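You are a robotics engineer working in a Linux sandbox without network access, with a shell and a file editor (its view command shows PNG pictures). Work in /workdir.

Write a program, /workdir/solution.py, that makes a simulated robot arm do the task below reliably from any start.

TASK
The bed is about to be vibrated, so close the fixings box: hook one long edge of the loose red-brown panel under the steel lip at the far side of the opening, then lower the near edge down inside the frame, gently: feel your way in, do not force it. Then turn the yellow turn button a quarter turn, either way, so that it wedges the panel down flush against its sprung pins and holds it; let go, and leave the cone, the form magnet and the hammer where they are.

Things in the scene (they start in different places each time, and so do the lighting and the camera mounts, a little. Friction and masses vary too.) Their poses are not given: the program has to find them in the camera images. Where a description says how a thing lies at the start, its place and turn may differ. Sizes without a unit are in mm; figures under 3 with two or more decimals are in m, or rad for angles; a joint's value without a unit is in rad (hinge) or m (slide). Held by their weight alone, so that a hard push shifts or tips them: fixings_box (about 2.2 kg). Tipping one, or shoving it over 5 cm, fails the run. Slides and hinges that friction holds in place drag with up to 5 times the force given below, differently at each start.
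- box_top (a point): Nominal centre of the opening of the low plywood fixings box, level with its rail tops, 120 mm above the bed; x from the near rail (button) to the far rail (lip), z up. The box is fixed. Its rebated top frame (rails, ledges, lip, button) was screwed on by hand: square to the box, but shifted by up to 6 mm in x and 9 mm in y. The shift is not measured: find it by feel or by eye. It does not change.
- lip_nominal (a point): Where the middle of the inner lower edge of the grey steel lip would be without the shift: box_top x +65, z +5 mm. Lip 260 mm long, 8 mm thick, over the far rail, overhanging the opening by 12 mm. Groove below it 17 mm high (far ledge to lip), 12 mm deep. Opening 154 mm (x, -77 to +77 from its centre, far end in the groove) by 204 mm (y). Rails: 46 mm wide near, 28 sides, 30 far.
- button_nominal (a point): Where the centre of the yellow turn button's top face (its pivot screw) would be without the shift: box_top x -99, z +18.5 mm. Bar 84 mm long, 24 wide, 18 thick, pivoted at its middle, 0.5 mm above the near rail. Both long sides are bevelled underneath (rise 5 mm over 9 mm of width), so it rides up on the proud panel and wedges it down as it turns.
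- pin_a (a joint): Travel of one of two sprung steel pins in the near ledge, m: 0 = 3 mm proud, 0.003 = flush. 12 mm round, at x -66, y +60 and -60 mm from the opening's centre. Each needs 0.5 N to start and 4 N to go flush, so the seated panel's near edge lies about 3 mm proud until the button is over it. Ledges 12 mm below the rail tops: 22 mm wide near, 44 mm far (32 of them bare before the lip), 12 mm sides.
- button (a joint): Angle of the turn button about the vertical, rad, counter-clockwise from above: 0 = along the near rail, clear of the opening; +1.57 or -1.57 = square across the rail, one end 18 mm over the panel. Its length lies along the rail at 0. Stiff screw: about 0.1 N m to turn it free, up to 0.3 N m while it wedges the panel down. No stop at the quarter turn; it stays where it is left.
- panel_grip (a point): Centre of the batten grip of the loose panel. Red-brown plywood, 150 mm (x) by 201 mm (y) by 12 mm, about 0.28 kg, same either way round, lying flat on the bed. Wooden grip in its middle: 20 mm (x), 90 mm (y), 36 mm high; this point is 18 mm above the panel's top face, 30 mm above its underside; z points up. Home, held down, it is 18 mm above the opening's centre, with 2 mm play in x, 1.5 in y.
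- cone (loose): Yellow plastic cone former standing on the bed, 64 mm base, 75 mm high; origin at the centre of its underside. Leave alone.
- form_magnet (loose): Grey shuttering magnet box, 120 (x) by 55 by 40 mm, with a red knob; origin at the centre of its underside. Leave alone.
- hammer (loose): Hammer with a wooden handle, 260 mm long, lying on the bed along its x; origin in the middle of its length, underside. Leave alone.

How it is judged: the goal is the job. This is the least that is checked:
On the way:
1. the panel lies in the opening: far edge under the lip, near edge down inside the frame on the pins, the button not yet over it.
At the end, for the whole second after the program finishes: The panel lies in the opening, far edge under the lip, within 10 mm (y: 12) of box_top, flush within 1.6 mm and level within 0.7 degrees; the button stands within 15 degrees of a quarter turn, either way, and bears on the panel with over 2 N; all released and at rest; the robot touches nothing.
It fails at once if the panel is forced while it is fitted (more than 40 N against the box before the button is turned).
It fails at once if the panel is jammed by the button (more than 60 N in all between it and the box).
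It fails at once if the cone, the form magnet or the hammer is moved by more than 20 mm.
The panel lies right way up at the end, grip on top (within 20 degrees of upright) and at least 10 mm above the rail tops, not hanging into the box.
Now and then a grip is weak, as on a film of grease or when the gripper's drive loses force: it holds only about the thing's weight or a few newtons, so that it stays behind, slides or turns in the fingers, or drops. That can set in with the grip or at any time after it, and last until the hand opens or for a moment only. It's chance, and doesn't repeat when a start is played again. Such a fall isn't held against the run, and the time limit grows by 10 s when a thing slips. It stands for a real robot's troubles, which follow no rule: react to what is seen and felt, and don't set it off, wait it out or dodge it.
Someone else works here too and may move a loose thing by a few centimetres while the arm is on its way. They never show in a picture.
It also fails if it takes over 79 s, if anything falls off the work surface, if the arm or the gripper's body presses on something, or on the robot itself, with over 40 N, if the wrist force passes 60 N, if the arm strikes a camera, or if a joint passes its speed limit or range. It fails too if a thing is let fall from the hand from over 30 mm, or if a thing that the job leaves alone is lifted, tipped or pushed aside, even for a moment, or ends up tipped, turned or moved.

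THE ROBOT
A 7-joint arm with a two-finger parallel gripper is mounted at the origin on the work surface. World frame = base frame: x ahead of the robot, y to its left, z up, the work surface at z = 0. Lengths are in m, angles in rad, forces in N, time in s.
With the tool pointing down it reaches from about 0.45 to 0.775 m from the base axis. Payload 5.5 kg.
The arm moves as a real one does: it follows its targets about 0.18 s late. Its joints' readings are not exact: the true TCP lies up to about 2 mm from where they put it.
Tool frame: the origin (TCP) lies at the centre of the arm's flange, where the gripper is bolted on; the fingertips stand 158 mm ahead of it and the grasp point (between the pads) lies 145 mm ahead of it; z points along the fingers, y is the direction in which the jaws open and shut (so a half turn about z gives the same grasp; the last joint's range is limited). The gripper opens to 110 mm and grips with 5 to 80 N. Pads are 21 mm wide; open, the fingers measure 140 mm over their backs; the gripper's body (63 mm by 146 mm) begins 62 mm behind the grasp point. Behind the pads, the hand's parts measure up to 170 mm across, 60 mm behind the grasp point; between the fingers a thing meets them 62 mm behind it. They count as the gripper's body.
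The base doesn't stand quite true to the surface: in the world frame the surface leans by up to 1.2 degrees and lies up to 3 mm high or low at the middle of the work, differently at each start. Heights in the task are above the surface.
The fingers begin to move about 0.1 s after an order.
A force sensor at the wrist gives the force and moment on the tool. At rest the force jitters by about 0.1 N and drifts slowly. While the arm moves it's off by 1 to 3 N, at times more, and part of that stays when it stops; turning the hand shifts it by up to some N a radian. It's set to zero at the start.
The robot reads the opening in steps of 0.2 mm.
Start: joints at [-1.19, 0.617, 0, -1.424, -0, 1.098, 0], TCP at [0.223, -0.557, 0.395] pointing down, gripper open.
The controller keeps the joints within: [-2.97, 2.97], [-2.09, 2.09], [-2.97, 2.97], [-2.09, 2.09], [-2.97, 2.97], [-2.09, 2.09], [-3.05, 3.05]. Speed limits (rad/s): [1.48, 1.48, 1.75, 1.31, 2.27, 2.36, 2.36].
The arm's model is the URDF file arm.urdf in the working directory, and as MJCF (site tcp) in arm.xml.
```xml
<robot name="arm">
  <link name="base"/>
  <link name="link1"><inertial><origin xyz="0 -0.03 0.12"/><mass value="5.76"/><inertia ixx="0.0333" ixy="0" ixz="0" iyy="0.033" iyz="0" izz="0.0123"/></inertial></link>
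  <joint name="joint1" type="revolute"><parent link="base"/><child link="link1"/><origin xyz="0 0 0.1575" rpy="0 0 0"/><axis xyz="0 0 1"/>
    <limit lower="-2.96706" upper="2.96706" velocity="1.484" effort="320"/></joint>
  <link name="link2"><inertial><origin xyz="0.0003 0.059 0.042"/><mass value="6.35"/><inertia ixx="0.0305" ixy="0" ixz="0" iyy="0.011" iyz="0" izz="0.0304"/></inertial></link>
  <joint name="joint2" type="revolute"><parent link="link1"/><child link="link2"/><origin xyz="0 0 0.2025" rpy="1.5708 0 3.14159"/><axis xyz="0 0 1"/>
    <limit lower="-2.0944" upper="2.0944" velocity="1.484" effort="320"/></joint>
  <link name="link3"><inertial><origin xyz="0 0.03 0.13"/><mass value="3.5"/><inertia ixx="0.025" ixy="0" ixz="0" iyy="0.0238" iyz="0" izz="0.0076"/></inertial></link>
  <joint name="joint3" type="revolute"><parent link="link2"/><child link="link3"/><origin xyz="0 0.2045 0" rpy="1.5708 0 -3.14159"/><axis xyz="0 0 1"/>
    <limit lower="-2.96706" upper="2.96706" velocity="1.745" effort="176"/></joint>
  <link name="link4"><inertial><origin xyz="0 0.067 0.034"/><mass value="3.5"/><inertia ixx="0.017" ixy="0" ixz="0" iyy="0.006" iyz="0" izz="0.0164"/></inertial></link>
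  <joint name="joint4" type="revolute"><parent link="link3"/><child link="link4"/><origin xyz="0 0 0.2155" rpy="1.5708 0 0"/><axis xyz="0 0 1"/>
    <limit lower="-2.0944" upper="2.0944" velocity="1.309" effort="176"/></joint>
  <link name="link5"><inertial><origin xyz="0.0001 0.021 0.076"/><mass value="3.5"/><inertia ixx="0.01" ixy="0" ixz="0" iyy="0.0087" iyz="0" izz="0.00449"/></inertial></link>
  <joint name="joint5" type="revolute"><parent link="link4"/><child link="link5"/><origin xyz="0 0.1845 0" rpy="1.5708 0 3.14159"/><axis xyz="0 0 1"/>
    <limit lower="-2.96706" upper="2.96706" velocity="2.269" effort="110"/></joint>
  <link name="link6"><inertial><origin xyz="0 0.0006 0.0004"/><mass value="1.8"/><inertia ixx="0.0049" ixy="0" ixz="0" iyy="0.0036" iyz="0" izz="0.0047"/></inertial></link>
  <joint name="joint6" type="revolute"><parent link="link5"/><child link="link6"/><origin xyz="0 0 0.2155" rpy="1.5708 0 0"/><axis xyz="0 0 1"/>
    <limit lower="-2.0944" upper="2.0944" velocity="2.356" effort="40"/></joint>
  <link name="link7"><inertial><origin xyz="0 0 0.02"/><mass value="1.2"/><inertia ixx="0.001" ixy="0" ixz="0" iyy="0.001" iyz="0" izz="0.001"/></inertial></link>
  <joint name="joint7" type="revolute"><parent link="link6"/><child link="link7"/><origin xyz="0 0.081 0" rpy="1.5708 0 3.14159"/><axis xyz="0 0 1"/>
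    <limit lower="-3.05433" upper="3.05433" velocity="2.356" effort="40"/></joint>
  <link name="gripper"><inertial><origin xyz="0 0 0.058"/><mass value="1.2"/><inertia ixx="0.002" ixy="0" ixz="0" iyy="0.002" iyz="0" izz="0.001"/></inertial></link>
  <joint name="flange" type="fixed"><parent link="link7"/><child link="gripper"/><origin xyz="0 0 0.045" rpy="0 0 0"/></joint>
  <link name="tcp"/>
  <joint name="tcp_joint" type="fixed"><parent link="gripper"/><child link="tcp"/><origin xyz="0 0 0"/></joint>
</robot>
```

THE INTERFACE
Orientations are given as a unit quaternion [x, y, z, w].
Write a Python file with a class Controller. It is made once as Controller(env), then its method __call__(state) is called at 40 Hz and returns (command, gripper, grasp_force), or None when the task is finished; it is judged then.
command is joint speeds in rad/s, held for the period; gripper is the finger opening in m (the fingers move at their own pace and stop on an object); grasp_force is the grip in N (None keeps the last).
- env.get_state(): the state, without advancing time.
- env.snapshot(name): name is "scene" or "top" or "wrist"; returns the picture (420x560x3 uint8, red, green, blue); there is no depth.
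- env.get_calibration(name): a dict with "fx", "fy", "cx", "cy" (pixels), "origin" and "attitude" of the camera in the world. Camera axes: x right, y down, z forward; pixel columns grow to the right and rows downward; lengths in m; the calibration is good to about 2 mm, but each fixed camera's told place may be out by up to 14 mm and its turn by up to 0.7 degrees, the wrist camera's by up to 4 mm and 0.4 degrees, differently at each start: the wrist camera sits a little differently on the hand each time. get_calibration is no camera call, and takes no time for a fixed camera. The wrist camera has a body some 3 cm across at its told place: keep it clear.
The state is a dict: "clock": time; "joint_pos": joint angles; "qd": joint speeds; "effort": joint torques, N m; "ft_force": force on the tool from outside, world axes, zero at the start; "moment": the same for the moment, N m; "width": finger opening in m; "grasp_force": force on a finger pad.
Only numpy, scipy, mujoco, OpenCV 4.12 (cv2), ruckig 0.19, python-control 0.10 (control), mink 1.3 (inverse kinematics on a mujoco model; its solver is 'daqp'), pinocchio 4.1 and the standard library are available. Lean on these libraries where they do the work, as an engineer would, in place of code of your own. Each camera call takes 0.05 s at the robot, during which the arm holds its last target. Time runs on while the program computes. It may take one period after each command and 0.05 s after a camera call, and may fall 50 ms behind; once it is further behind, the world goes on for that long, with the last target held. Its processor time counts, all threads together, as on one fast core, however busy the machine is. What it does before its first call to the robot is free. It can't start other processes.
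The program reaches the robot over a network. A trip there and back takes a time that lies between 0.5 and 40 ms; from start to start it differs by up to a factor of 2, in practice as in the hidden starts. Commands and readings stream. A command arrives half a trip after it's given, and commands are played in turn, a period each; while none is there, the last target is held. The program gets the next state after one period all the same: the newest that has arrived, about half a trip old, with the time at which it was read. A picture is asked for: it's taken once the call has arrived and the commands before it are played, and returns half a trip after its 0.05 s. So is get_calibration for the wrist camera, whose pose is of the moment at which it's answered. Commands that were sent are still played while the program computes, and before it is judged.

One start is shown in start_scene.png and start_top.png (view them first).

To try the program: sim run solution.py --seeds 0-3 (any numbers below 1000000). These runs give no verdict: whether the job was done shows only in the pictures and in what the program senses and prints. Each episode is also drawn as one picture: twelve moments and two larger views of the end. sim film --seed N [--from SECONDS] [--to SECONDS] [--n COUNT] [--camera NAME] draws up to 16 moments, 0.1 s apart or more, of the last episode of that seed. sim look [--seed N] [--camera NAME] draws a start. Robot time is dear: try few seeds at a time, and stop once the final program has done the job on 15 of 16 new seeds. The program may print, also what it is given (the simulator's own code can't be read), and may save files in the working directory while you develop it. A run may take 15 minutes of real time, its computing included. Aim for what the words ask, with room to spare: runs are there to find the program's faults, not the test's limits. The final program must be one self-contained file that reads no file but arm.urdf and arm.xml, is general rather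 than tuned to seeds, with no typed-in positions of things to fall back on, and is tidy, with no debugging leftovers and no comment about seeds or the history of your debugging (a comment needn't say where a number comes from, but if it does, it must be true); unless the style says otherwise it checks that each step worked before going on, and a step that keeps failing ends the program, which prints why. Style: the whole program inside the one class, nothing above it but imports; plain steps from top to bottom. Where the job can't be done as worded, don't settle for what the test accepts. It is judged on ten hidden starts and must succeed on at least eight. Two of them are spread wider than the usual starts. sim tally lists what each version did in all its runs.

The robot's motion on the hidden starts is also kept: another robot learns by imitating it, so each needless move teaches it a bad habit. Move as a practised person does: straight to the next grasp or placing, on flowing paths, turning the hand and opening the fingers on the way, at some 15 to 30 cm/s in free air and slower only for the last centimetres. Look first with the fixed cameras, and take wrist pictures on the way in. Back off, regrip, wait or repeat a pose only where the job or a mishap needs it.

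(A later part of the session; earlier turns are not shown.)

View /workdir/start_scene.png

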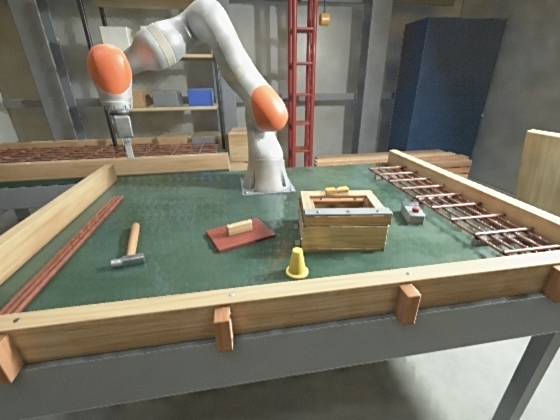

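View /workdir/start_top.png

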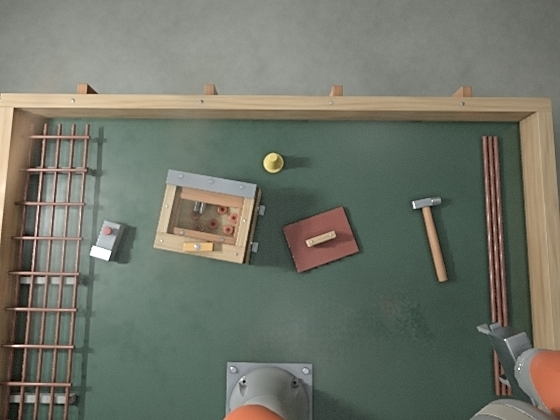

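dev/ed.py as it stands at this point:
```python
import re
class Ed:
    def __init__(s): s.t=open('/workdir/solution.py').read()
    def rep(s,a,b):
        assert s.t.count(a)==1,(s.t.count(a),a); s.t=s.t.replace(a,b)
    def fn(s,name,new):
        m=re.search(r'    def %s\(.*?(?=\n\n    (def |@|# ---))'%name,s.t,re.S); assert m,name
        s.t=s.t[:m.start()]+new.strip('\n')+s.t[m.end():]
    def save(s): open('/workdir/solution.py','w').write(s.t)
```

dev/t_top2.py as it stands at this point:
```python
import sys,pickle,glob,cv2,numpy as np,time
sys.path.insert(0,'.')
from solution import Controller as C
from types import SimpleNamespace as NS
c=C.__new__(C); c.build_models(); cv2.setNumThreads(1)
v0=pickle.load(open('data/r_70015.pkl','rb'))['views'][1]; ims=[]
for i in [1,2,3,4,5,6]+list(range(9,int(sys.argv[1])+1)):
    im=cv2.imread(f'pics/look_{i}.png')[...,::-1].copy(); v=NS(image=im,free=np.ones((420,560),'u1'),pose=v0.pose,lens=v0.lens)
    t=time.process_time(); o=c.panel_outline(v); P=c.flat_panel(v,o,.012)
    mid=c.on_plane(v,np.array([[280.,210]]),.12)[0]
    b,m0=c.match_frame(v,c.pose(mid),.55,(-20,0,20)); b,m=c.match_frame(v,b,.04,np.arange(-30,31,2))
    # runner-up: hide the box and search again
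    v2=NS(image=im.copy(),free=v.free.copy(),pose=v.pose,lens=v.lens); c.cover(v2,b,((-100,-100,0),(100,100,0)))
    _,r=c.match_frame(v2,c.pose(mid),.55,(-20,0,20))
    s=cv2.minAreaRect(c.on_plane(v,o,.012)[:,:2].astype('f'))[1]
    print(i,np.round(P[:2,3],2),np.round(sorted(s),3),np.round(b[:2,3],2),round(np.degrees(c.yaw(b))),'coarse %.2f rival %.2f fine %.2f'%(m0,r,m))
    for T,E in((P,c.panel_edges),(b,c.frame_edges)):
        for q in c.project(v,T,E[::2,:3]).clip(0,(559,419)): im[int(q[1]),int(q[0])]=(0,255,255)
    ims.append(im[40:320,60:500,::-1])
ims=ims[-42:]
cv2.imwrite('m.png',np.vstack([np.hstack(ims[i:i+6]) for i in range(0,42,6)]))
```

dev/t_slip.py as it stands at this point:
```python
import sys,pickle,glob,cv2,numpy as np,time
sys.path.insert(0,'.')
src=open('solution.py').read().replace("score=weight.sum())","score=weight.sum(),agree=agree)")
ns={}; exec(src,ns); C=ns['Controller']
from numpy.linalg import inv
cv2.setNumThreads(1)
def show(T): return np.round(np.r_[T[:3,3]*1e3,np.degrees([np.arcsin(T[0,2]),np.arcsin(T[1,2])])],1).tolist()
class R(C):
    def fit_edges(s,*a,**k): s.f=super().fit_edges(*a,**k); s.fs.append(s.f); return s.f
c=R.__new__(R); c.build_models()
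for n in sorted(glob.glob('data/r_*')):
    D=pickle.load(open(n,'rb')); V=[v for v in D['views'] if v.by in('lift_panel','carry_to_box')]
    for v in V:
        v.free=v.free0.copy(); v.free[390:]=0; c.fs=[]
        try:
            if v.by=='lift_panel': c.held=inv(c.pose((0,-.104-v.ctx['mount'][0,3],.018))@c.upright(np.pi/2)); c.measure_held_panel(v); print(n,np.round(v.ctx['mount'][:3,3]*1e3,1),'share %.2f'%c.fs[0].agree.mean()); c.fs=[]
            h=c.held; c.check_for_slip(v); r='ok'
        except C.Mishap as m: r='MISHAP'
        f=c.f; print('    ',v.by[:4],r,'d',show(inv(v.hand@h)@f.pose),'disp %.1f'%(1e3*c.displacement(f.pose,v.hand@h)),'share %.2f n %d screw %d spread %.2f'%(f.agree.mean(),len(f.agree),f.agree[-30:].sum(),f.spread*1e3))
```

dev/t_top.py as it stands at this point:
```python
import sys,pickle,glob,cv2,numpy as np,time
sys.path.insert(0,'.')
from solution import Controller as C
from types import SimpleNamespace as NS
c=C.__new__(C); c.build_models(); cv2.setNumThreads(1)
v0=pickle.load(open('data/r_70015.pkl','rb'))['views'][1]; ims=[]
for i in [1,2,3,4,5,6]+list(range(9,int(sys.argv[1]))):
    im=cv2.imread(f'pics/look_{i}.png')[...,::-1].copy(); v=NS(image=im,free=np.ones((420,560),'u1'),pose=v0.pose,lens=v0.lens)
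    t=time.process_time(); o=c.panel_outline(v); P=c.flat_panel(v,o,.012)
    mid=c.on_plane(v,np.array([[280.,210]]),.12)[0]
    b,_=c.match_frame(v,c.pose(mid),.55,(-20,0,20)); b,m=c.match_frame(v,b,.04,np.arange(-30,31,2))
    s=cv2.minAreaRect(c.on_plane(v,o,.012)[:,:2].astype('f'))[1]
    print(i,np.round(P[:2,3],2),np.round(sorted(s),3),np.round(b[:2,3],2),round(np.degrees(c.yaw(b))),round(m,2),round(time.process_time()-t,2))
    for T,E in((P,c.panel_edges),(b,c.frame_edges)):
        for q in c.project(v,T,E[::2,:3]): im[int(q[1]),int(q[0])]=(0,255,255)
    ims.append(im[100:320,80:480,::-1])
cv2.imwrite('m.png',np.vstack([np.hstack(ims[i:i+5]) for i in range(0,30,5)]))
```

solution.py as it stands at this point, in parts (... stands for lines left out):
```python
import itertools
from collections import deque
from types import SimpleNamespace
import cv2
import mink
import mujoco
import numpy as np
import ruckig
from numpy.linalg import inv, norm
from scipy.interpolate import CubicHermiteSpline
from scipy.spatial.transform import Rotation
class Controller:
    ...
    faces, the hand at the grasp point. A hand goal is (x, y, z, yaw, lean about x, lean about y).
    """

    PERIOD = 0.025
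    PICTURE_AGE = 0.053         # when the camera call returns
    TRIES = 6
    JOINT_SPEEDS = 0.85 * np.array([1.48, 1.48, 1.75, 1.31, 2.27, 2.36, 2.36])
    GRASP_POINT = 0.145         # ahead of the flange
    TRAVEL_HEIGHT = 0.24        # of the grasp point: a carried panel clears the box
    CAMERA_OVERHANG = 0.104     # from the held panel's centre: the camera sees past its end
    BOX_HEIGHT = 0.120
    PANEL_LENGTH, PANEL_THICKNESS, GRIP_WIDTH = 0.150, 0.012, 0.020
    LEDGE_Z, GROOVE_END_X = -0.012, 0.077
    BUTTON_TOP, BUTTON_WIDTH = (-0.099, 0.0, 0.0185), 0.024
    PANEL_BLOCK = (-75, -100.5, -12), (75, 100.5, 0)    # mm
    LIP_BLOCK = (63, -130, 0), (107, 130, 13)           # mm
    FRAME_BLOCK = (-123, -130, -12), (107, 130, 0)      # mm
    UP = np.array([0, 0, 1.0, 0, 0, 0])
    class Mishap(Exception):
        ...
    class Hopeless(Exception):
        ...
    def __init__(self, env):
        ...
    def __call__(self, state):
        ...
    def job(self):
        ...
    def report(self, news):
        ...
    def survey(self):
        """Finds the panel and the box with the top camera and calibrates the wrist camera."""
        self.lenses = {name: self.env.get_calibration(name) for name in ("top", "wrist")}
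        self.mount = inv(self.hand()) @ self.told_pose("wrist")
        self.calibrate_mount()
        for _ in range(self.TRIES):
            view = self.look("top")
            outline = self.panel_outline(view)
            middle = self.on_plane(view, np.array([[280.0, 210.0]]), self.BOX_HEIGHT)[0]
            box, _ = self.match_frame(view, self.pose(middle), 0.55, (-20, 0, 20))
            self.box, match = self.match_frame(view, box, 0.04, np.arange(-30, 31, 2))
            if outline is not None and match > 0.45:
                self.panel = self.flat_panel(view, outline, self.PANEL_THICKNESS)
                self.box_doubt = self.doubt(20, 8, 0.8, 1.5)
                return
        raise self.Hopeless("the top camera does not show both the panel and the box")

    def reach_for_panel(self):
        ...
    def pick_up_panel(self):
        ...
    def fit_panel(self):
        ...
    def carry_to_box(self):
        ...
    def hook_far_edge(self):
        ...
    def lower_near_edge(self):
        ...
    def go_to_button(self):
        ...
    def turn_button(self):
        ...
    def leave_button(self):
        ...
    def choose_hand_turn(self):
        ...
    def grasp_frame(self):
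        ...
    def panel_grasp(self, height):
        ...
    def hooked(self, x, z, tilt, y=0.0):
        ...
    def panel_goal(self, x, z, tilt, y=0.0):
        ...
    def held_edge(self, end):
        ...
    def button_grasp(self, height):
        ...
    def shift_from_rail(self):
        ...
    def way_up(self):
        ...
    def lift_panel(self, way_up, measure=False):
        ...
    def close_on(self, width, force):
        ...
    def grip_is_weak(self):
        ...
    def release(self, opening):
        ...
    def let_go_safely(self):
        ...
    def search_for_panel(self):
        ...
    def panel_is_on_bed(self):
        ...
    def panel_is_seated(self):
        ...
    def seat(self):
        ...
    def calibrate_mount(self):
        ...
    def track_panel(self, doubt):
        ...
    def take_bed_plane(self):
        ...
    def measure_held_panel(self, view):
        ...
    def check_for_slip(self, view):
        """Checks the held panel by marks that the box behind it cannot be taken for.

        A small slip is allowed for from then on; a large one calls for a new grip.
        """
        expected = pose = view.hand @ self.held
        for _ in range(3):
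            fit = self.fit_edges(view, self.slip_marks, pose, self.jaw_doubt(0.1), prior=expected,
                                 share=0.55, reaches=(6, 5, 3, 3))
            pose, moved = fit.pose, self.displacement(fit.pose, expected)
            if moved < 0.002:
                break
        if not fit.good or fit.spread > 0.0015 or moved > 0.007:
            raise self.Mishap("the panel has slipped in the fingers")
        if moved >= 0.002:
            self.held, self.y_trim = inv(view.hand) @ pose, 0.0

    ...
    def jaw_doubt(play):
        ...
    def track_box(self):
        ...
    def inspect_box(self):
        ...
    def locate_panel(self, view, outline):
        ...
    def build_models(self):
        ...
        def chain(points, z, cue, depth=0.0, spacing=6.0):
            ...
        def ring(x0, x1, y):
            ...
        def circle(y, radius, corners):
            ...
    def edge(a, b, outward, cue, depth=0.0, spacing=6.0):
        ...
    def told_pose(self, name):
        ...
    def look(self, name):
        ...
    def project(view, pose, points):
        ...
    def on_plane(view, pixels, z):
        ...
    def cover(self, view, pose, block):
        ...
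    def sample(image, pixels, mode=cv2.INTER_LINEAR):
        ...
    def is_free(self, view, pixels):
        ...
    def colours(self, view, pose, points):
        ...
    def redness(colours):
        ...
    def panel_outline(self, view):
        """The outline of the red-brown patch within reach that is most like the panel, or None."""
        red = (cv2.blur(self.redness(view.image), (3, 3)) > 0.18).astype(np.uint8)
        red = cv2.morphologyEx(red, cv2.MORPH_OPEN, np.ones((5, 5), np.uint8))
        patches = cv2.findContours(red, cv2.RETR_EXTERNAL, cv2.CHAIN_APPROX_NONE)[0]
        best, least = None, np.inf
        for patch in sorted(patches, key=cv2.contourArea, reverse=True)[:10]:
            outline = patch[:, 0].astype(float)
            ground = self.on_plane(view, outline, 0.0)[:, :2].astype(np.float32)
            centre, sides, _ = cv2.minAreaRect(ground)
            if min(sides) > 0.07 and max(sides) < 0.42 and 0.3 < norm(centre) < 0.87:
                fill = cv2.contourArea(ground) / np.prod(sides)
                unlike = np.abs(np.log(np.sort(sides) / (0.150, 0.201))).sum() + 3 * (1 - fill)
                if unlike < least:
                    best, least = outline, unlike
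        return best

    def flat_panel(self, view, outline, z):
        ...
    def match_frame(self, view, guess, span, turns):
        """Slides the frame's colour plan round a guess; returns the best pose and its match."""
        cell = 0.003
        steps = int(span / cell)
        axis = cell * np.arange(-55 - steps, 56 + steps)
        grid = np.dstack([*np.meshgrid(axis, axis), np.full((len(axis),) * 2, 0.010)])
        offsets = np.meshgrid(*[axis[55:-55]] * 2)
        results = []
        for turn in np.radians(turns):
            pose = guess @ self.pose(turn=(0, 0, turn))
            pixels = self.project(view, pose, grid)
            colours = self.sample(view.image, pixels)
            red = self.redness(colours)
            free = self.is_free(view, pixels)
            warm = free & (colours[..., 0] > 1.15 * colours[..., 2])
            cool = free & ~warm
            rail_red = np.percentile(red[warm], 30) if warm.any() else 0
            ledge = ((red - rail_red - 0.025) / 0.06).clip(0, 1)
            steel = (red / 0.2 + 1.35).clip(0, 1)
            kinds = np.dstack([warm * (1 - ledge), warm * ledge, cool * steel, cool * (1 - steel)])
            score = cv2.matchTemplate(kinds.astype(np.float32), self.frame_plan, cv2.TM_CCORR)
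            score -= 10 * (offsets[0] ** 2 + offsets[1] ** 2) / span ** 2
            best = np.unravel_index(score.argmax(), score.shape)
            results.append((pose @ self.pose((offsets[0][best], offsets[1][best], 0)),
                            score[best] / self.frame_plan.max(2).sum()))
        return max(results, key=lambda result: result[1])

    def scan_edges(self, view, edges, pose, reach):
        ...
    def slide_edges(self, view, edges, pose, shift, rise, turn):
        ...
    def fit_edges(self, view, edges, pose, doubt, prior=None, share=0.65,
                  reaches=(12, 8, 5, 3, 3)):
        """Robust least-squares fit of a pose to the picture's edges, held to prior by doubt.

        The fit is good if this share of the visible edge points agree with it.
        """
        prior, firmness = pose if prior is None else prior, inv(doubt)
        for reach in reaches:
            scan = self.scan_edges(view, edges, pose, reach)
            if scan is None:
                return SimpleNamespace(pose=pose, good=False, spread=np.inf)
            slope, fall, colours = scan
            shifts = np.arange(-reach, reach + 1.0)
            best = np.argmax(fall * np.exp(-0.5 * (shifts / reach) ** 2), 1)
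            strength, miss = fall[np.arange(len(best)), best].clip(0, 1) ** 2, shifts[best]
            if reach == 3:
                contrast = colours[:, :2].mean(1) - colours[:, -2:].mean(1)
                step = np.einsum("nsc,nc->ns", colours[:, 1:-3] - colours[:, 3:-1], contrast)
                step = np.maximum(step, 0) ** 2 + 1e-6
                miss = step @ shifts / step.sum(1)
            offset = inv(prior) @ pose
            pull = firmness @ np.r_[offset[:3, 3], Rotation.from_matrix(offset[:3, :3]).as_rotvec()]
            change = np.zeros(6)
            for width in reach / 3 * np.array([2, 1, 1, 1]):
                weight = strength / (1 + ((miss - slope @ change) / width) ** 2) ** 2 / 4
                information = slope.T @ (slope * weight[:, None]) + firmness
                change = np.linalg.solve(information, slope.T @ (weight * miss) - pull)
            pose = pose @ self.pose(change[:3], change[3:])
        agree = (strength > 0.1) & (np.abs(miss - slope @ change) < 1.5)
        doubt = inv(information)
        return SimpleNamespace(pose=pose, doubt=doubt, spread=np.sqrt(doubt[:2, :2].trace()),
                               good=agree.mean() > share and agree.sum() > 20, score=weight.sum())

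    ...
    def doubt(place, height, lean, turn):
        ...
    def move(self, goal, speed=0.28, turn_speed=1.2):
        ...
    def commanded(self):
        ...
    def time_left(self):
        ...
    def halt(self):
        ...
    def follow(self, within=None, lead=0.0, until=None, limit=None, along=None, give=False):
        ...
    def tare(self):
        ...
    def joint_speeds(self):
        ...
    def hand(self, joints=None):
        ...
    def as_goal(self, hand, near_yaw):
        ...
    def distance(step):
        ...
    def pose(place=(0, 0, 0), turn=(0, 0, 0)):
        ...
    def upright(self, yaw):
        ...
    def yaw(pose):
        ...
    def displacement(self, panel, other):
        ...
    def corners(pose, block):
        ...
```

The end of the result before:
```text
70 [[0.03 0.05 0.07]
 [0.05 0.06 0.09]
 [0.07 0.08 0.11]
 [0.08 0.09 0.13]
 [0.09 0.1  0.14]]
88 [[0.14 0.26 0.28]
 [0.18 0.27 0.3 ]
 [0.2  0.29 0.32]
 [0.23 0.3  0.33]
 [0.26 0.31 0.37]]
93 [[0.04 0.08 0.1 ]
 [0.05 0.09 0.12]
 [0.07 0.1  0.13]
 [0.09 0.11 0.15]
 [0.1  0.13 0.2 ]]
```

```bash
cd /workdir/dev && cat > e16.py <<'EOF'
from ed import Ed
e=Ed()
e.rep('''    GRASP_POINT = 0.145 ''','''    REACH = 0.87                # from the base axis: what lies further off is background
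    GRASP_POINT = 0.145 ''')
e.rep("0.3 < norm(centre) < 0.87:","0.3 < norm(centre) < self.REACH:")
e.rep('''                unlike = np.abs(np.log(np.sort(sides) / (0.150, 0.201))).sum() + 3 * (1 - fill)
''','''                inside = cv2.drawContours(np.zeros_like(red), [patch], 0, 1, cv2.FILLED) > 0
                _, green, blue = np.median(view.image[inside], axis=0) + 8
                orange = max(0.0, np.log(green / blue) - 0.15)      # as the arm's covers are
                unlike = (np.abs(np.log(np.sort(sides) / (0.150, 0.201))).sum()
                          + 3 * (1 - fill) + 8 * orange)
''')
e.rep('''            free = self.is_free(view, pixels)
            warm =''','''            radius = norm(grid @ pose[:2, :3].T + pose[:2, 3], axis=2)
            free = self.is_free(view, pixels) & (radius < self.REACH)
            warm =''')
e.rep("if moved < 0.002:","if moved < 0.0025:")
e.rep("if moved >= 0.002:","if moved >= 0.0025:")
e.rep("self.pose(middle), 0.55, (-20, 0, 20))","self.pose(middle), 0.55, (-24, -12, 0, 12, 24))")
e.save()
EOF
python e16.py; cd ..; sed -i 's/(-20,0,20)/(-24,-12,0,12,24)/g' dev/t_top2.py; for s in $(seq 540 589); do sim look --seed $s --camera top; done | tail -1; time python dev/t_top2.py 123
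```

View /workdir/m.png

```text
picture: /workdir/pics/look_123.png
1 [0.51 0.16] [0.144 0.193] [ 0.56 -0.27] 12 coarse 0.83 rival 0.15 fine 0.83
2 [ 0.61 -0.25] [0.144 0.194] [0.49 0.28] -14 coarse 0.69 rival 0.13 fine 0.72
3 [0.63 0.05] [0.143 0.194] [ 0.52 -0.3 ] 0 coarse 0.70 rival 0.15 fine 0.76
4 [ 0.56 -0.16] [0.144 0.195] [0.61 0.14] -14 coarse 0.71 rival 0.14 fine 0.78
5 [0.64 0.12] [0.143 0.195] [ 0.53 -0.26] -6 coarse 0.67 rival 0.10 fine 0.76
6 [ 0.57 -0.14] [0.144 0.193] [0.55 0.31] -4 coarse 0.60 rival 0.09 fine 0.67
9 [0.58 0.16] [0.145 0.199] [ 0.51 -0.3 ] -10 coarse 0.71 rival 0.12 fine 0.77
10 [ 0.56 -0.14] [0.146 0.196] [0.59 0.18] 6 coarse 0.66 rival 0.11 fine 0.76
11 [0.59 0.3 ] [0.141 0.191] [ 0.54 -0.13] 8 coarse 0.68 rival 0.13 fine 0.75
12 [ 0.6  -0.23] [0.144 0.193] [0.54 0.14] -12 coarse 0.75 rival 0.14 fine 0.78
13 [ 0.61 -0.08] [0.144 0.193] [0.46 0.31] -14 coarse 0.71 rival 0.12 fine 0.74
14 [0.49 0.33] [0.148 0.198] [ 0.5  -0.26] -10 coarse 0.77 rival 0.15 fine 0.79
15 [0.71 0.14] [0.142 0.191] [ 0.55 -0.09] -8 coarse 0.65 rival 0.10 fine 0.76
16 [0.51 0.32] [0.145 0.197] [ 0.55 -0.11] 8 coarse 0.72 rival 0.12 fine 0.79
17 [ 0.59 -0.28] [0.142 0.194] [0.54 0.26] -14 coarse 0.67 rival 0.14 fine 0.73
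18 [0.53 0.23] [0.142 0.191] [ 0.61 -0.19] -4 coarse 0.76 rival 0.16 fine 0.82
19 [ 0.48 -0.24] [0.145 0.195] [0.56 0.29] -6 coarse 0.58 rival 0.05 fine 0.71
20 [0.6  0.23] [0.143 0.192] [ 0.58 -0.09] -14 coarse 0.72 rival 0.16 fine 0.79
21 [0.67 0.22] [0.142 0.191] [ 0.56 -0.24] -14 coarse 0.74 rival 0.16 fine 0.80
22 [0.52 0.33] [0.148 0.195] [ 0.48 -0.22] 0 coarse 0.77 rival 0.11 fine 0.78
23 [ 0.59 -0.14] [0.145 0.195] [0.57 0.25] -12 coarse 0.71 rival 0.11 fine 0.73
24 [0.57 0.25] [0.146 0.2  ] [ 0.59 -0.19] 4 coarse 0.74 rival 0.11 fine 0.79
25 [ 0.53 -0.12] [0.143 0.193] [0.52 0.21] -14 coarse 0.73 rival 0.13 fine 0.79
26 [0.46 0.18] [0.146 0.198] [ 0.48 -0.26] -2 coarse 0.71 rival 0.12 fine 0.77
27 [ 0.45 -0.25] [0.142 0.193] [0.49 0.23] -4 coarse 0.63 rival 0.15 fine 0.69
28 [ 0.52 -0.15] [0.145 0.193] [0.57 0.15] 4 coarse 0.62 rival 0.11 fine 0.69
29 [0.59 0.15] [0.146 0.195] [ 0.51 -0.18] -8 coarse 0.68 rival 0.16 fine 0.81
30 [ 0.47 -0.09] [0.143 0.196] [0.48 0.27] -14 coarse 0.70 rival 0.14 fine 0.76
31 [ 0.57 -0.3 ] [0.148 0.196] [0.51 0.21] -6 coarse 0.57 rival 0.09 fine 0.71
32 [ 0.49 -0.18] [0.146 0.199] [0.48 0.17] 4 coarse 0.76 rival 0.13 fine 0.79
33 [ 0.48 -0.16] [0.137 0.19 ] [0.55 0.34] -4 coarse 0.58 rival 0.11 fine 0.65
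34 [0.53 0.22] [0.138 0.191] [ 0.6  -0.06] -4 coarse 0.64 rival 0.14 fine 0.75
35 [ 0.58 -0.1 ] [0.144 0.195] [0.63 0.21] 0 coarse 0.74 rival 0.14 fine 0.77
36 [0.51 0.14] [0.145 0.195] [ 0.61 -0.13] -4 coarse 0.76 rival 0.13 fine 0.82
37 [0.59 0.15] [0.145 0.195] [ 0.51 -0.2 ] 0 coarse 0.71 rival 0.17 fine 0.74
38 [0.5  0.23] [0.149 0.197] [ 0.52 -0.21] 4 coarse 0.71 rival 0.12 fine 0.78
39 [0.66 0.24] [0.141 0.191] [ 0.55 -0.18] 14 coarse 0.77 rival 0.16 fine 0.80
40 [ 0.67 -0.16] [0.146 0.196] [0.57 0.26] -6 coarse 0.61 rival 0.09 fine 0.70
41 [ 0.63 -0.12] [0.145 0.198] [0.55 0.26] -2 coarse 0.67 rival 0.11 fine 0.70
42 [0.65 0.14] [0.143 0.195] [ 0.57 -0.15] -12 coarse 0.65 rival 0.17 fine 0.68
43 [0.47 0.33] [0.145 0.196] [ 0.49 -0.3 ] 2 coarse 0.71 rival 0.14 fine 0.75
44 [ 0.51 -0.2 ] [0.144 0.193] [0.62 0.11] -4 coarse 0.70 rival 0.15 fine 0.77
45 [ 0.48 -0.06] [0.148 0.197] [0.52 0.28] 12 coarse 0.78 rival 0.11 fine 0.79
46 [ 0.5  -0.08] [0.144 0.195] [0.57 0.2 ] -10 coarse 0.64 rival 0.10 fine 0.69
47 [0.66 0.17] [0.145 0.196] [ 0.55 -0.24] -4 coarse 0.72 rival 0.10 fine 0.78
48 [ 0.64 -0.24] [0.146 0.198] [0.47 0.28] -4 coarse 0.68 rival 0.09 fine 0.73
49 [0.54 0.18] [0.146 0.197] [ 0.54 -0.25] 12 coarse 0.77 rival 0.16 fine 0.77
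50 [0.51 0.32] [0.143 0.19 ] [ 0.53 -0.13] -2 coarse 0.80 rival 0.16 fine 0.82
51 [0.6  0.22] [0.146 0.2  ] [ 0.62 -0.13] -12 coarse 0.78 rival 0.16 fine 0.79
52 [ 0.65 -0.19] [0.148 0.199] [0.52 0.29] 4 coarse 0.61 rival 0.08 fine 0.72
53 [ 0.5  -0.15] [0.141 0.191] [0.61 0.12] -2 coarse 0.72 rival 0.15 fine 0.74
54 [ 0.64 -0.27] [0.142 0.192] [0.57 0.3 ] -6 coarse 0.65 rival 0.15 fine 0.74
55 [0.47 0.15] [0.14  0.192] [ 0.5  -0.24] -12 coarse 0.76 rival 0.15 fine 0.77
56 [0.56 0.3 ] [0.144 0.192] [ 0.52 -0.11] -10 coarse 0.71 rival 0.14 fine 0.77
57 [0.51 0.26] [0.141 0.191] [ 0.5  -0.27] 2 coarse 0.74 rival 0.16 fine 0.76
58 [0.67 0.27] [0.145 0.193] [ 0.61 -0.2 ] -8 coarse 0.71 rival 0.11 fine 0.80
59 [0.67 0.14] [0.144 0.194] [ 0.53 -0.24] -12 coarse 0.76 rival 0.17 fine 0.79
60 [ 0.6  -0.22] [0.146 0.198] [0.56 0.24] 10 coarse 0.72 rival 0.08 fine 0.75
61 [0.65 0.14] [0.143 0.195] [ 0.61 -0.14] 0 coarse 0.80 rival 0.17 fine 0.80
62 [ 0.5  -0.23] [0.145 0.196] [0.64 0.14] -10 coarse 0.67 rival 0.16 fine 0.75
63 [ 0.59 -0.23] [0.143 0.191] [0.57 0.29] -8 coarse 0.66 rival 0.15 fine 0.78
64 [0.46 0.18] [0.141 0.193] [ 0.45 -0.25] 0 coarse 0.72 rival 0.12 fine 0.76
65 [ 0.44 -0.18] [0.145 0.196] [0.58 0.14] 8 coarse 0.74 rival 0.13 fine 0.80
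66 [ 0.59 -0.13] [0.145 0.194] [0.5  0.27] 12 coarse 0.75 rival 0.12 fine 0.75
67 [ 0.62 -0.18] [0.145 0.197] [0.51 0.16] -8 coarse 0.65 rival 0.10 fine 0.74
68 [ 0.62 -0.19] [0.148 0.2  ] [0.55 0.29] 14 coarse 0.70 rival 0.11 fine 0.72
69 [ 0.46 -0.3 ] [0.148 0.196] [0.55 0.24] 4 coarse 0.67 rival 0.16 fine 0.70
70 [0.53 0.19] [0.143 0.195] [ 0.57 -0.29] 10 coarse 0.73 rival 0.13 fine 0.78
71 [ 0.56 -0.28] [0.142 0.192] [0.59 0.22] 0 coarse 0.78 rival 0.13 fine 0.79
72 [ 0.65 -0.19] [0.146 0.197] [0.54 0.29] -14 coarse 0.67 rival 0.08 fine 0.75
73 [0.43 0.26] [0.144 0.197] [ 0.62 -0.11] -8 coarse 0.72 rival 0.14 fine 0.78
74 [0.51 0.29] [0.141 0.191] [ 0.51 -0.16] 12 coarse 0.76 rival 0.17 fine 0.78
75 [ 0.54 -0.08] [0.146 0.196] [0.57 0.21] 0 coarse 0.73 rival 0.14 fine 0.77
76 [ 0.47 -0.15] [0.146 0.196] [0.54 0.34] -14 coarse 0.74 rival 0.10 fine 0.77
77 [0.45 0.35] [0.146 0.197] [ 0.54 -0.2 ] -2 coarse 0.80 rival 0.16 fine 0.82
78 [ 0.52 -0.11] [0.143 0.195] [0.6  0.23] -4 coarse 0.58 rival 0.14 fine 0.64
79 [ 0.46 -0.26] [0.145 0.193] [0.48 0.31] 12 coarse 0.70 rival 0.14 fine 0.70
80 [ 0.64 -0.26] [0.145 0.195] [0.56 0.2 ] 2 coarse 0.71 rival 0.12 fine 0.74
81 [0.62 0.26] [0.144 0.193] [ 0.55 -0.29] -2 coarse 0.72 rival 0.12 fine 0.78
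82 [0.62 0.19] [0.145 0.198] [ 0.54 -0.3 ] -2 coarse 0.62 rival 0.13 fine 0.64
83 [ 0.6 -0.1] [0.145 0.194] [0.49 0.3 ] -6 coarse 0.65 rival 0.17 fine 0.76
84 [ 0.61 -0.23] [0.142 0.192] [0.46 0.3 ] 6 coarse 0.59 rival 0.10 fine 0.68
85 [0.61 0.13] [0.146 0.197] [ 0.47 -0.25] -10 coarse 0.65 rival 0.12 fine 0.71
86 [0.61 0.19] [0.148 0.198] [ 0.48 -0.16] 4 coarse 0.69 rival 0.13 fine 0.81
87 [0.56 0.13] [0.142 0.193] [ 0.6  -0.22] 6 coarse 0.58 rival 0.10 fine 0.69
88 [0.57 0.27] [0.138 0.191] [ 0.48 -0.27] 10 coarse 0.72 rival 0.12 fine 0.76
89 [0.65 0.14] [0.147 0.198] [ 0.49 -0.23] 4 coarse 0.72 rival 0.12 fine 0.78
90 [ 0.49 -0.06] [0.146 0.197] [0.5  0.22] -16 coarse 0.64 rival 0.11 fine 0.71
91 [ 0.65 -0.16] [0.146 0.198] [0.54 0.25] 6 coarse 0.59 rival 0.10 fine 0.64
92 [ 0.58 -0.15] [0.144 0.194] [0.56 0.29] -12 coarse 0.75 rival 0.11 fine 0.76
93 [0.61 0.24] [0.14  0.189] [ 0.49 -0.14] 0 coarse 0.75 rival 0.16 fine 0.77
94 [0.61 0.18] [0.147 0.196] [ 0.48 -0.27] -12 coarse 0.79 rival 0.14 fine 0.82
95 [0.62 0.31] [0.147 0.196] [ 0.51 -0.23] 4 coarse 0.59 rival 0.13 fine 0.65
96 [0.48 0.25] [0.144 0.198] [ 0.56 -0.12] -12 coarse 0.63 rival 0.16 fine 0.63
97 [ 0.43 -0.13] [0.144 0.193] [0.56 0.22] 4 coarse 0.61 rival 0.14 fine 0.68
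98 [0.47 0.29] [0.145 0.196] [ 0.55 -0.24] -4 coarse 0.73 rival 0.13 fine 0.79
99 [ 0.43 -0.09] [0.144 0.197] [0.53 0.31] 8 coarse 0.67 rival 0.15 fine 0.72
100 [0.61 0.2 ] [0.142 0.193] [ 0.54 -0.09] -12 coarse 0.81 rival 0.18 fine 0.83
101 [0.5 0.2] [0.142 0.19 ] [ 0.63 -0.1 ] 4 coarse 0.61 rival 0.15 fine 0.72
102 [ 0.62 -0.25] [0.147 0.196] [0.52 0.21] -2 coarse 0.68 rival 0.10 fine 0.73
103 [ 0.56 -0.25] [0.146 0.196] [0.53 0.23] 6 coarse 0.67 rival 0.09 fine 0.72
104 [0.59 0.18] [0.146 0.192] [ 0.57 -0.28] -12 coarse 0.73 rival 0.13 fine 0.76
105 [ 0.65 -0.26] [0.149 0.202] [0.55 0.3 ] -2 coarse 0.72 rival 0.08 fine 0.75
106 [ 0.53 -0.23] [0.149 0.2  ] [0.51 0.31] 14 coarse 0.69 rival 0.12 fine 0.72
107 [0.56 0.32] [0.142 0.194] [ 0.59 -0.24] -14 coarse 0.77 rival 0.15 fine 0.80
108 [ 0.51 -0.14] [0.141 0.192] [0.47 0.23] -2 coarse 0.77 rival 0.10 fine 0.78
109 [0.56 0.1 ] [0.146 0.195] [ 0.59 -0.22] 4 coarse 0.75 rival 0.12 fine 0.80
110 [0.66 0.13] [0.142 0.192] [ 0.58 -0.2 ] -14 coarse 0.76 rival 0.15 fine 0.77
111 [ 0.47 -0.31] [0.146 0.201] [0.51 0.11] -14 coarse 0.75 rival 0.12 fine 0.80
112 [ 0.42 -0.28] [0.145 0.197] [0.57 0.1 ] 4 coarse 0.73 rival 0.13 fine 0.79
113 [ 0.5  -0.08] [0.139 0.189] [0.56 0.18] -6 coarse 0.61 rival 0.12 fine 0.74
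114 [ 0.63 -0.2 ] [0.145 0.196] [0.49 0.28] 4 coarse 0.71 rival 0.12 fine 0.76
115 [ 0.58 -0.17] [0.148 0.198] [0.55 0.19] 4 coarse 0.66 rival 0.09 fine 0.76
116 [ 0.56 -0.27] [0.147 0.199] [0.61 0.15] -14 coarse 0.79 rival 0.13 fine 0.80
117 [ 0.54 -0.16] [0.141 0.191] [0.61 0.17] -2 coarse 0.68 rival 0.14 fine 0.74
118 [0.59 0.32] [0.144 0.194] [ 0.48 -0.18] -6 coarse 0.65 rival 0.10 fine 0.74
119 [ 0.66 -0.15] [0.146 0.199] [0.54 0.22] 10 coarse 0.68 rival 0.14 fine 0.70
120 [ 0.49 -0.05] [0.144 0.193] [0.5  0.24] 4 coarse 0.73 rival 0.12 fine 0.80
121 [ 0.58 -0.08] [0.145 0.196] [0.49 0.22] -8 coarse 0.69 rival 0.10 fine 0.78
122 [0.59 0.15] [0.143 0.194] [ 0.64 -0.13] -14 coarse 0.70 rival 0.16 fine 0.77
123 [0.51 0.27] [0.144 0.194] [ 0.49 -0.14] 10 coarse 0.77 rival 0.15 fine 0.80

real	1m8.268s
user	1m5.434s
sys	0m3.305s
```

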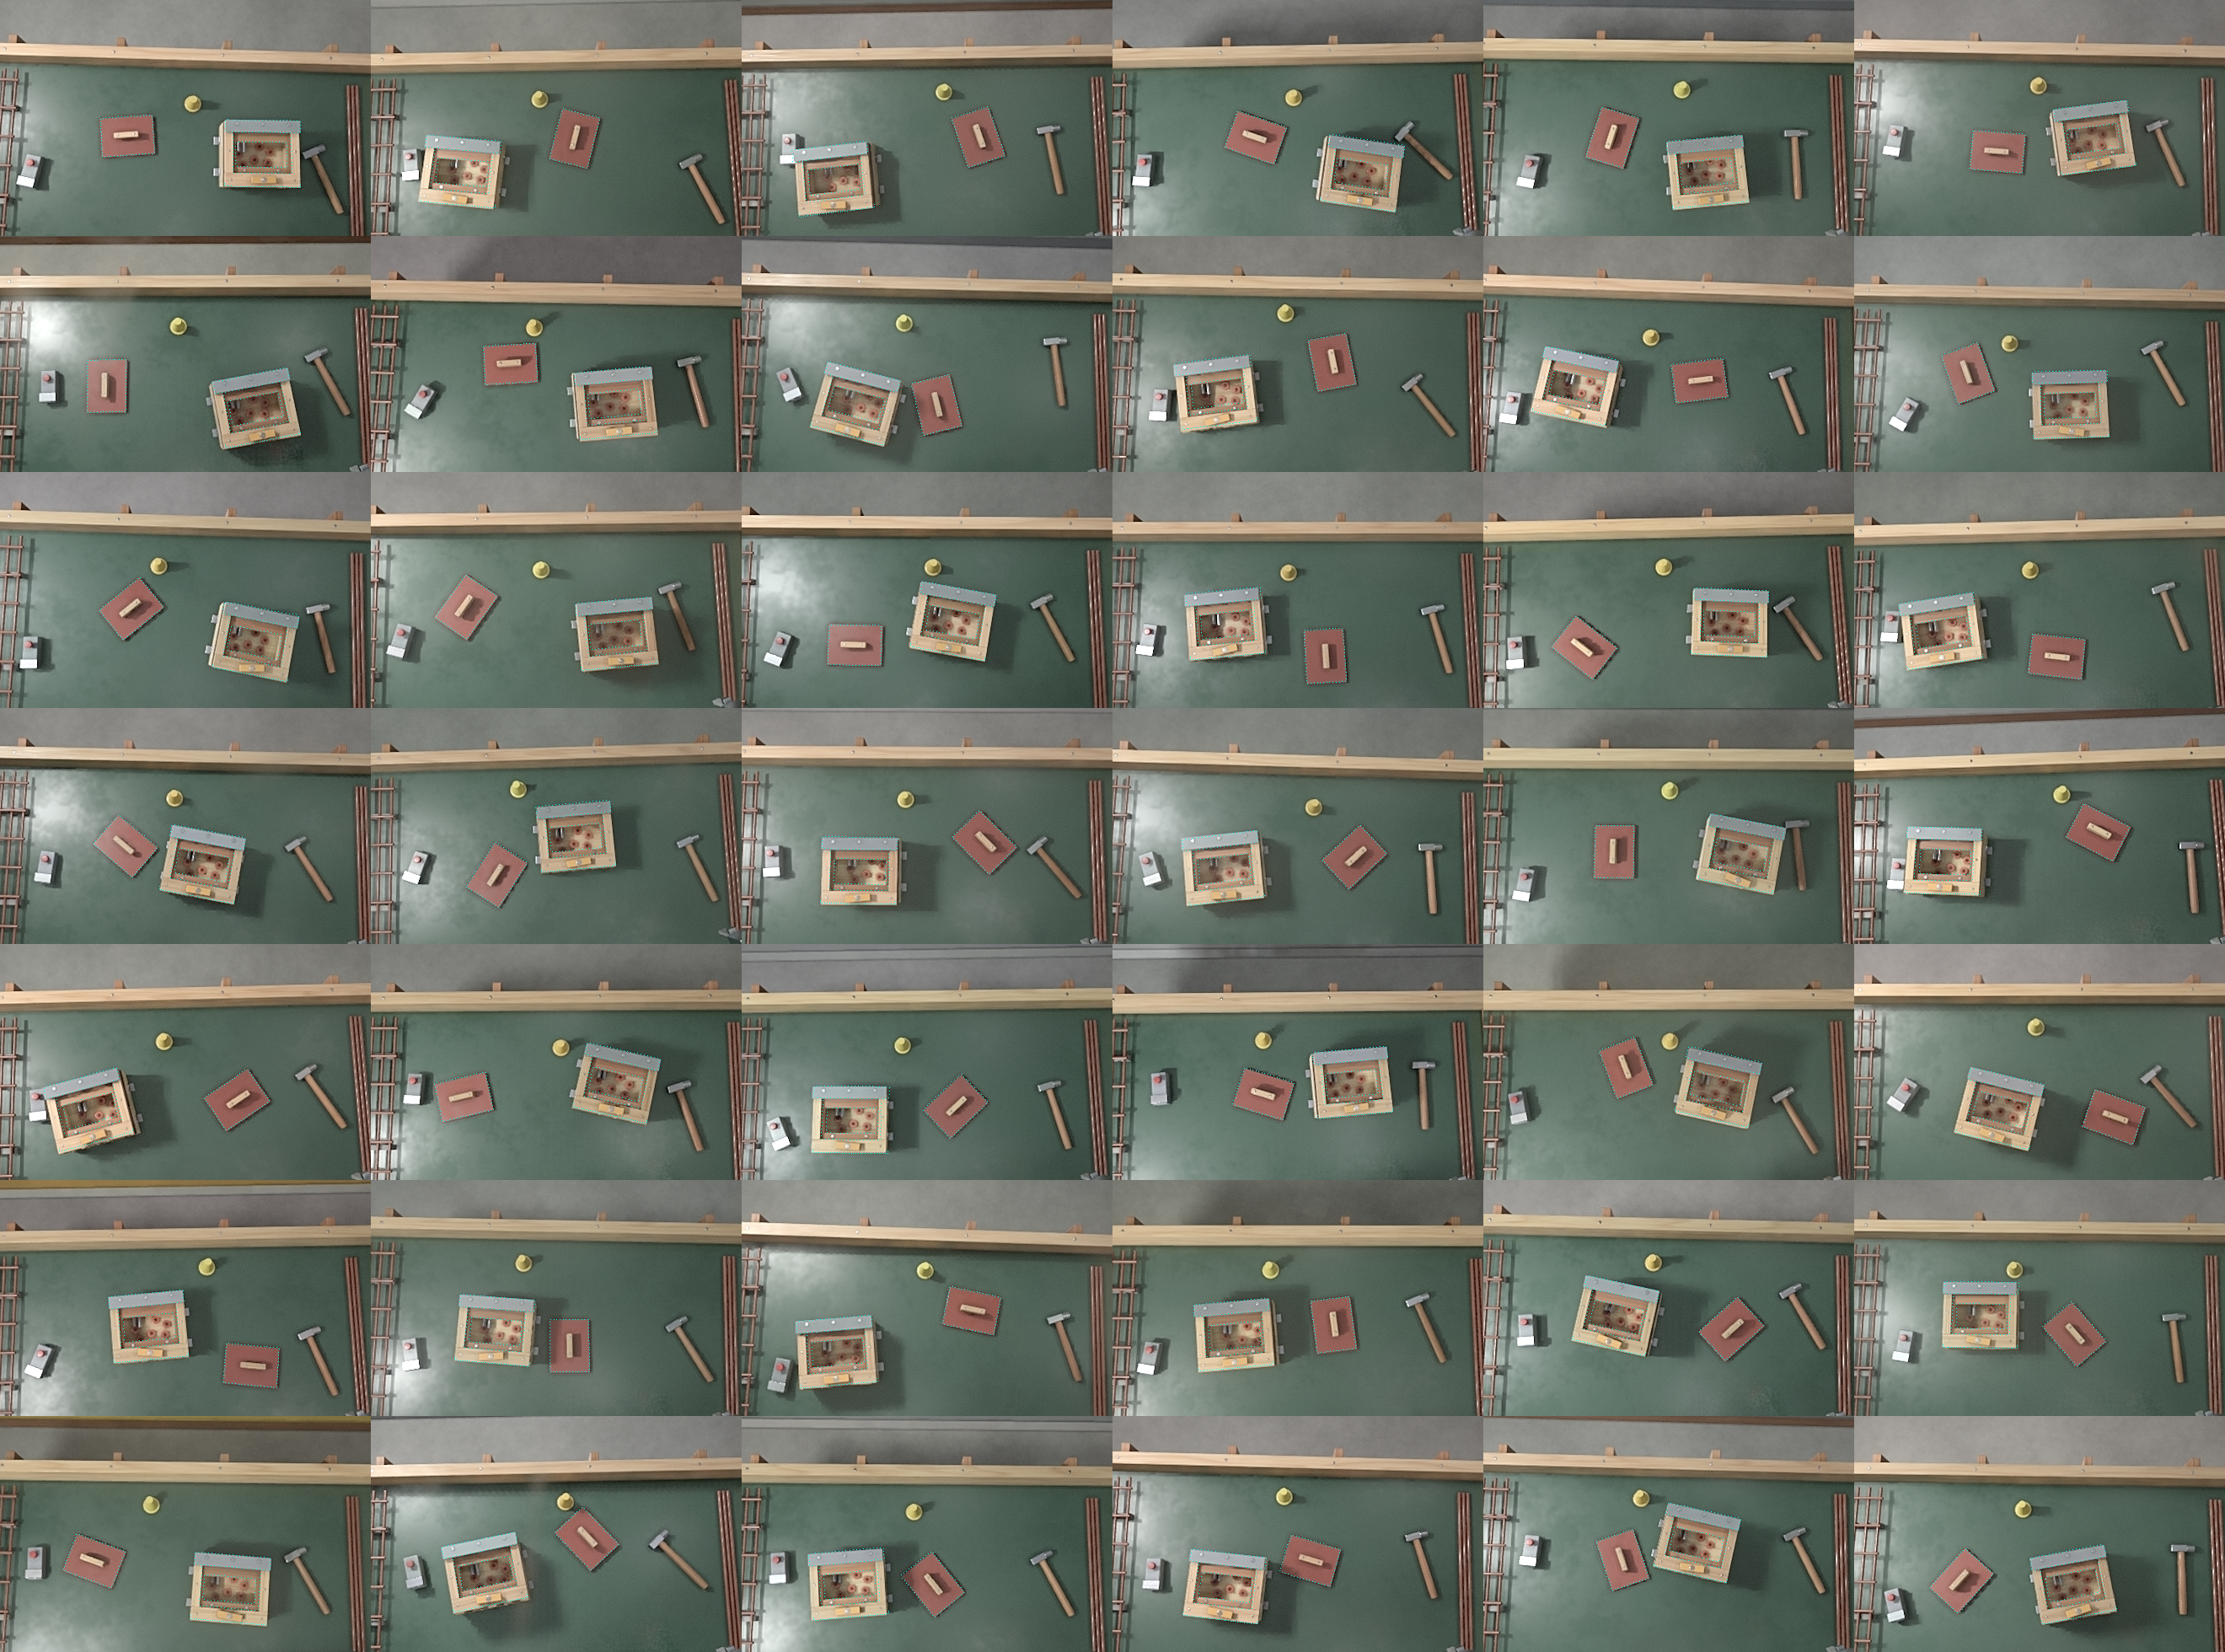

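```bash
cd /workdir && for s in $(seq 500 559); do sim look --seed $s --camera wrist; done | tail -1; cat > dev/t_pads.py <<'EOF'
import sys,pickle,glob,cv2,numpy as np
sys.path.insert(0,'.')
src=open('solution.py').read().replace("score=weight.sum())","score=weight.sum(),agree=agree)")
ns={}; exec(src,ns); C=ns['Controller']
from types import SimpleNamespace as NS
from scipy.spatial.transform import Rotation as Ro
Ds=[pickle.load(open(n,'rb'))['views'] for n in glob.glob('data/r_*')]
M=np.array([V[1].ctx['mount'] for V in Ds]); m=np.eye(4); m[:3,3]=M[:,:3,3].mean(0); rs=Ro.from_matrix(M[:,:3,:3]); m[:3,:3]=rs.mean().as_matrix()
print('true spread',M[:,:3,3].std(0)*1e3,np.degrees((rs*rs.mean().inv()).as_rotvec().std(0)))
print('shares in runs',[int(V[0].fits[0][2].score) for V in Ds])
v0=Ds[0][0]
class R(C):
    def fit_edges(s,*a,**k): s.f=super().fit_edges(*a,**k); s.E=a[1]; return s.f
    def look(s,n): return s.v
c=R.__new__(R); c.state={'width':.11}; ims=[]
for i in range(124,184):
    im=cv2.imread(f'pics/look_{i}.png')[...,::-1].copy(); c.v=NS(image=im,free=np.ones((420,560),'u1'),lens=v0.lens); c.mount=m.copy()
    try: c.calibrate_mount(); ok=1
    except C.Hopeless: ok=0
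    print(i,ok,'%.2f'%c.f.agree.mean(),np.round((c.mount-m)[:3,3]*1e3,1),end=' | ')
    for q in c.project(c.v,c.f.pose,c.E[:,:3]).clip(0,(559,419)): im[int(q[1]),int(q[0])]=(0,255,0) if ok else (255,0,255)
    ims.append(im[250:400,:,::-1])
cv2.imwrite('m.png',np.vstack([np.hstack(ims[i:i+4]) for i in range(0,60,4)]))
EOF
python dev/t_pads.py
```

```text
picture: /workdir/pics/look_183.png
true spread [1.73165489 1.57635718 1.72243344] [0.04985534 0.00982791 0.06807043]
shares in runs [19, 19, 18, 17, 16, 17, 18, 18, 16, 19, 18, 17, 18, 18, 18, 15, 18, 17, 17, 16, 18, 18, 17, 18, 17, 19, 16, 18, 17, 17, 18, 19, 18]
124 1 1.00 [ 2.9  1.5 -1.9] | 125 1 1.00 [2.5 0.1 2.2] | 126 1 1.00 [ 2.4 -0.  -1.9] | 127 1 1.00 [1.8 2.1 0.5] | 128 1 0.99 [-2.5 -3.   0.3] | 129 1 1.00 [0.6 3.2 0. ] | 130 1 1.00 [ 1.1 -0.9  2.7] | 131 1 0.99 [-0.5  0.9  1. ] | 132 1 0.99 [-2.5  2.5  0.6] | 133 1 1.00 [ 0.1 -2.6 -1.3] | 134 1 1.00 [1.4 2.3 1.8] | 135 1 1.00 [-0.1 -0.4  1.1] | 136 1 1.00 [2.6 1.6 1.4] | 137 1 1.00 [ 0.4 -0.4  1.5] | 138 1 1.00 [ 2.7  0.4 -0.3] | 139 1 0.99 [4.1 1.7 0.5] | 140 1 0.99 [-0.8 -1.6 -0.7] | 141 1 0.99 [-1.4 -1.6 -1.2] | 142 1 0.99 [-2.  -1.8  0.8] | 143 1 1.00 [-0.1  2.4 -1.3] | 144 1 0.99 [ 2.7 -1.8 -1. ] | 145 1 0.99 [ 3.  -1.9  0.1] | 146 1 1.00 [-0.3  1.8 -0.6] | 147 1 0.99 [ 1.3 -2.7 -1.4] | 148 1 0.99 [1.  2.  0.6] | 149 1 0.99 [ 4.1  0.8 -1.7] | 150 1 1.00 [-1.1  2.9  0.7] | 151 1 1.00 [2.3 0.2 2.2] | 152 1 0.99 [2.7 3.6 1. ] | 153 1 0.98 [ 2.1  2.5 -0.4] | 154 1 1.00 [-0.2  1.2 -1.3] | 155 1 1.00 [ 2.7 -2.9  0. ] | 156 1 0.99 [ 2.3 -1.5  0.5] | 157 1 1.00 [-2.1 -1.5  1.1] | 158 1 0.99 [ 0.7 -1.8 -1.3] | 159 1 1.00 [-0.9 -1.6  1.2] | 160 1 1.00 [ 2.   1.  -1.7] | 161 1 1.00 [ 3.9 -1.5  1.2] | 162 1 1.00 [-0.5 -0.1 -2.2] | 163 1 1.00 [-0.2 -0.1 -0.6] | 164 1 0.99 [-0.9  0.5 -1.1] | 165 1 0.78 [-2.1  2.4  0.1] | 166 1 0.99 [-0.2  2.4 -1.4] | 167 1 0.99 [ 0.8 -1.8  2.1] | 168 1 0.96 [-1.6  0.5  1.1] | 169 1 1.00 [-0.7  0.8  1.5] | 170 1 1.00 [ 2.5  2.2 -1.1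] | 171 1 0.96 [-2.   0.8  0.8] | 172 1 1.00 [4.3 1.4 0.6] | 173 1 1.00 [ 1.6 -0.2 -1.6] | 174 1 0.99 [ 2.1 -2.8 -1.9] | 175 1 1.00 [ 1.8  0.1 -0.2] | 176 1 1.00 [-0.4 -2.  -0.5] | 177 1 0.99 [ 0.2 -1.8  0.2] | 178 1 1.00 [ 1.7 -0.  -1.9] | 179 1 1.00 [0.3 0.5 1.9] | 180 1 1.00 [1.8 1.  2.7] | 181 1 1.00 [ 0.4 -0.3  2.2] | 182 1 0.99 [-1.6 -0.4 -1.6] | 183 1 1.00 [-0.5  0.6 -2.4] |
```

```bash
cd /workdir && sed -i 's/match > 0.45/match > 0.4/' solution.py && awk 'length>100' solution.py; cp solution.py dev/v_final2.py; sim run solution.py --seeds 200-203
```

```text
seed 200: ran (21.34 s, 0.42 s of it while the program computed)
  peaks (forces smoothed over 0.04 s; joint_speed as a share of its limit): {'wrist_N': 9.58, 'joint_speed': 0.46}
  printed:
    20.0 s: the box is closed
seed 201: ran (21.17 s, 0.4 s of it while the program computed)
  peaks (forces smoothed over 0.04 s; joint_speed as a share of its limit): {'wrist_N': 5.95, 'joint_speed': 0.49}
  printed:
    19.9 s: the box is closed
seed 202: ran (21.43 s, 0.39 s of it while the program computed)
  peaks (forces smoothed over 0.04 s; joint_speed as a share of its limit): {'wrist_N': 6.84, 'joint_speed': 0.42}
  printed:
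    20.1 s: the box is closed
seed 203: ran (21.2 s, 0.39 s of it while the program computed)
  peaks (forces smoothed over 0.04 s; joint_speed as a share of its limit): {'wrist_N': 7.88, 'joint_speed': 0.52}; upsets: ['panel was moved 23 mm at 2.9 s']
  printed:
    19.9 s: the box is closed
seed 200 drawn, picture: /workdir/pics/film_50_200.png
seed 201 drawn, picture: /workdir/pics/film_50_201.png
seed 202 drawn, picture: /workdir/pics/film_50_202.png
seed 203 drawn, picture: /workdir/pics/film_50_203.png
4 run
```

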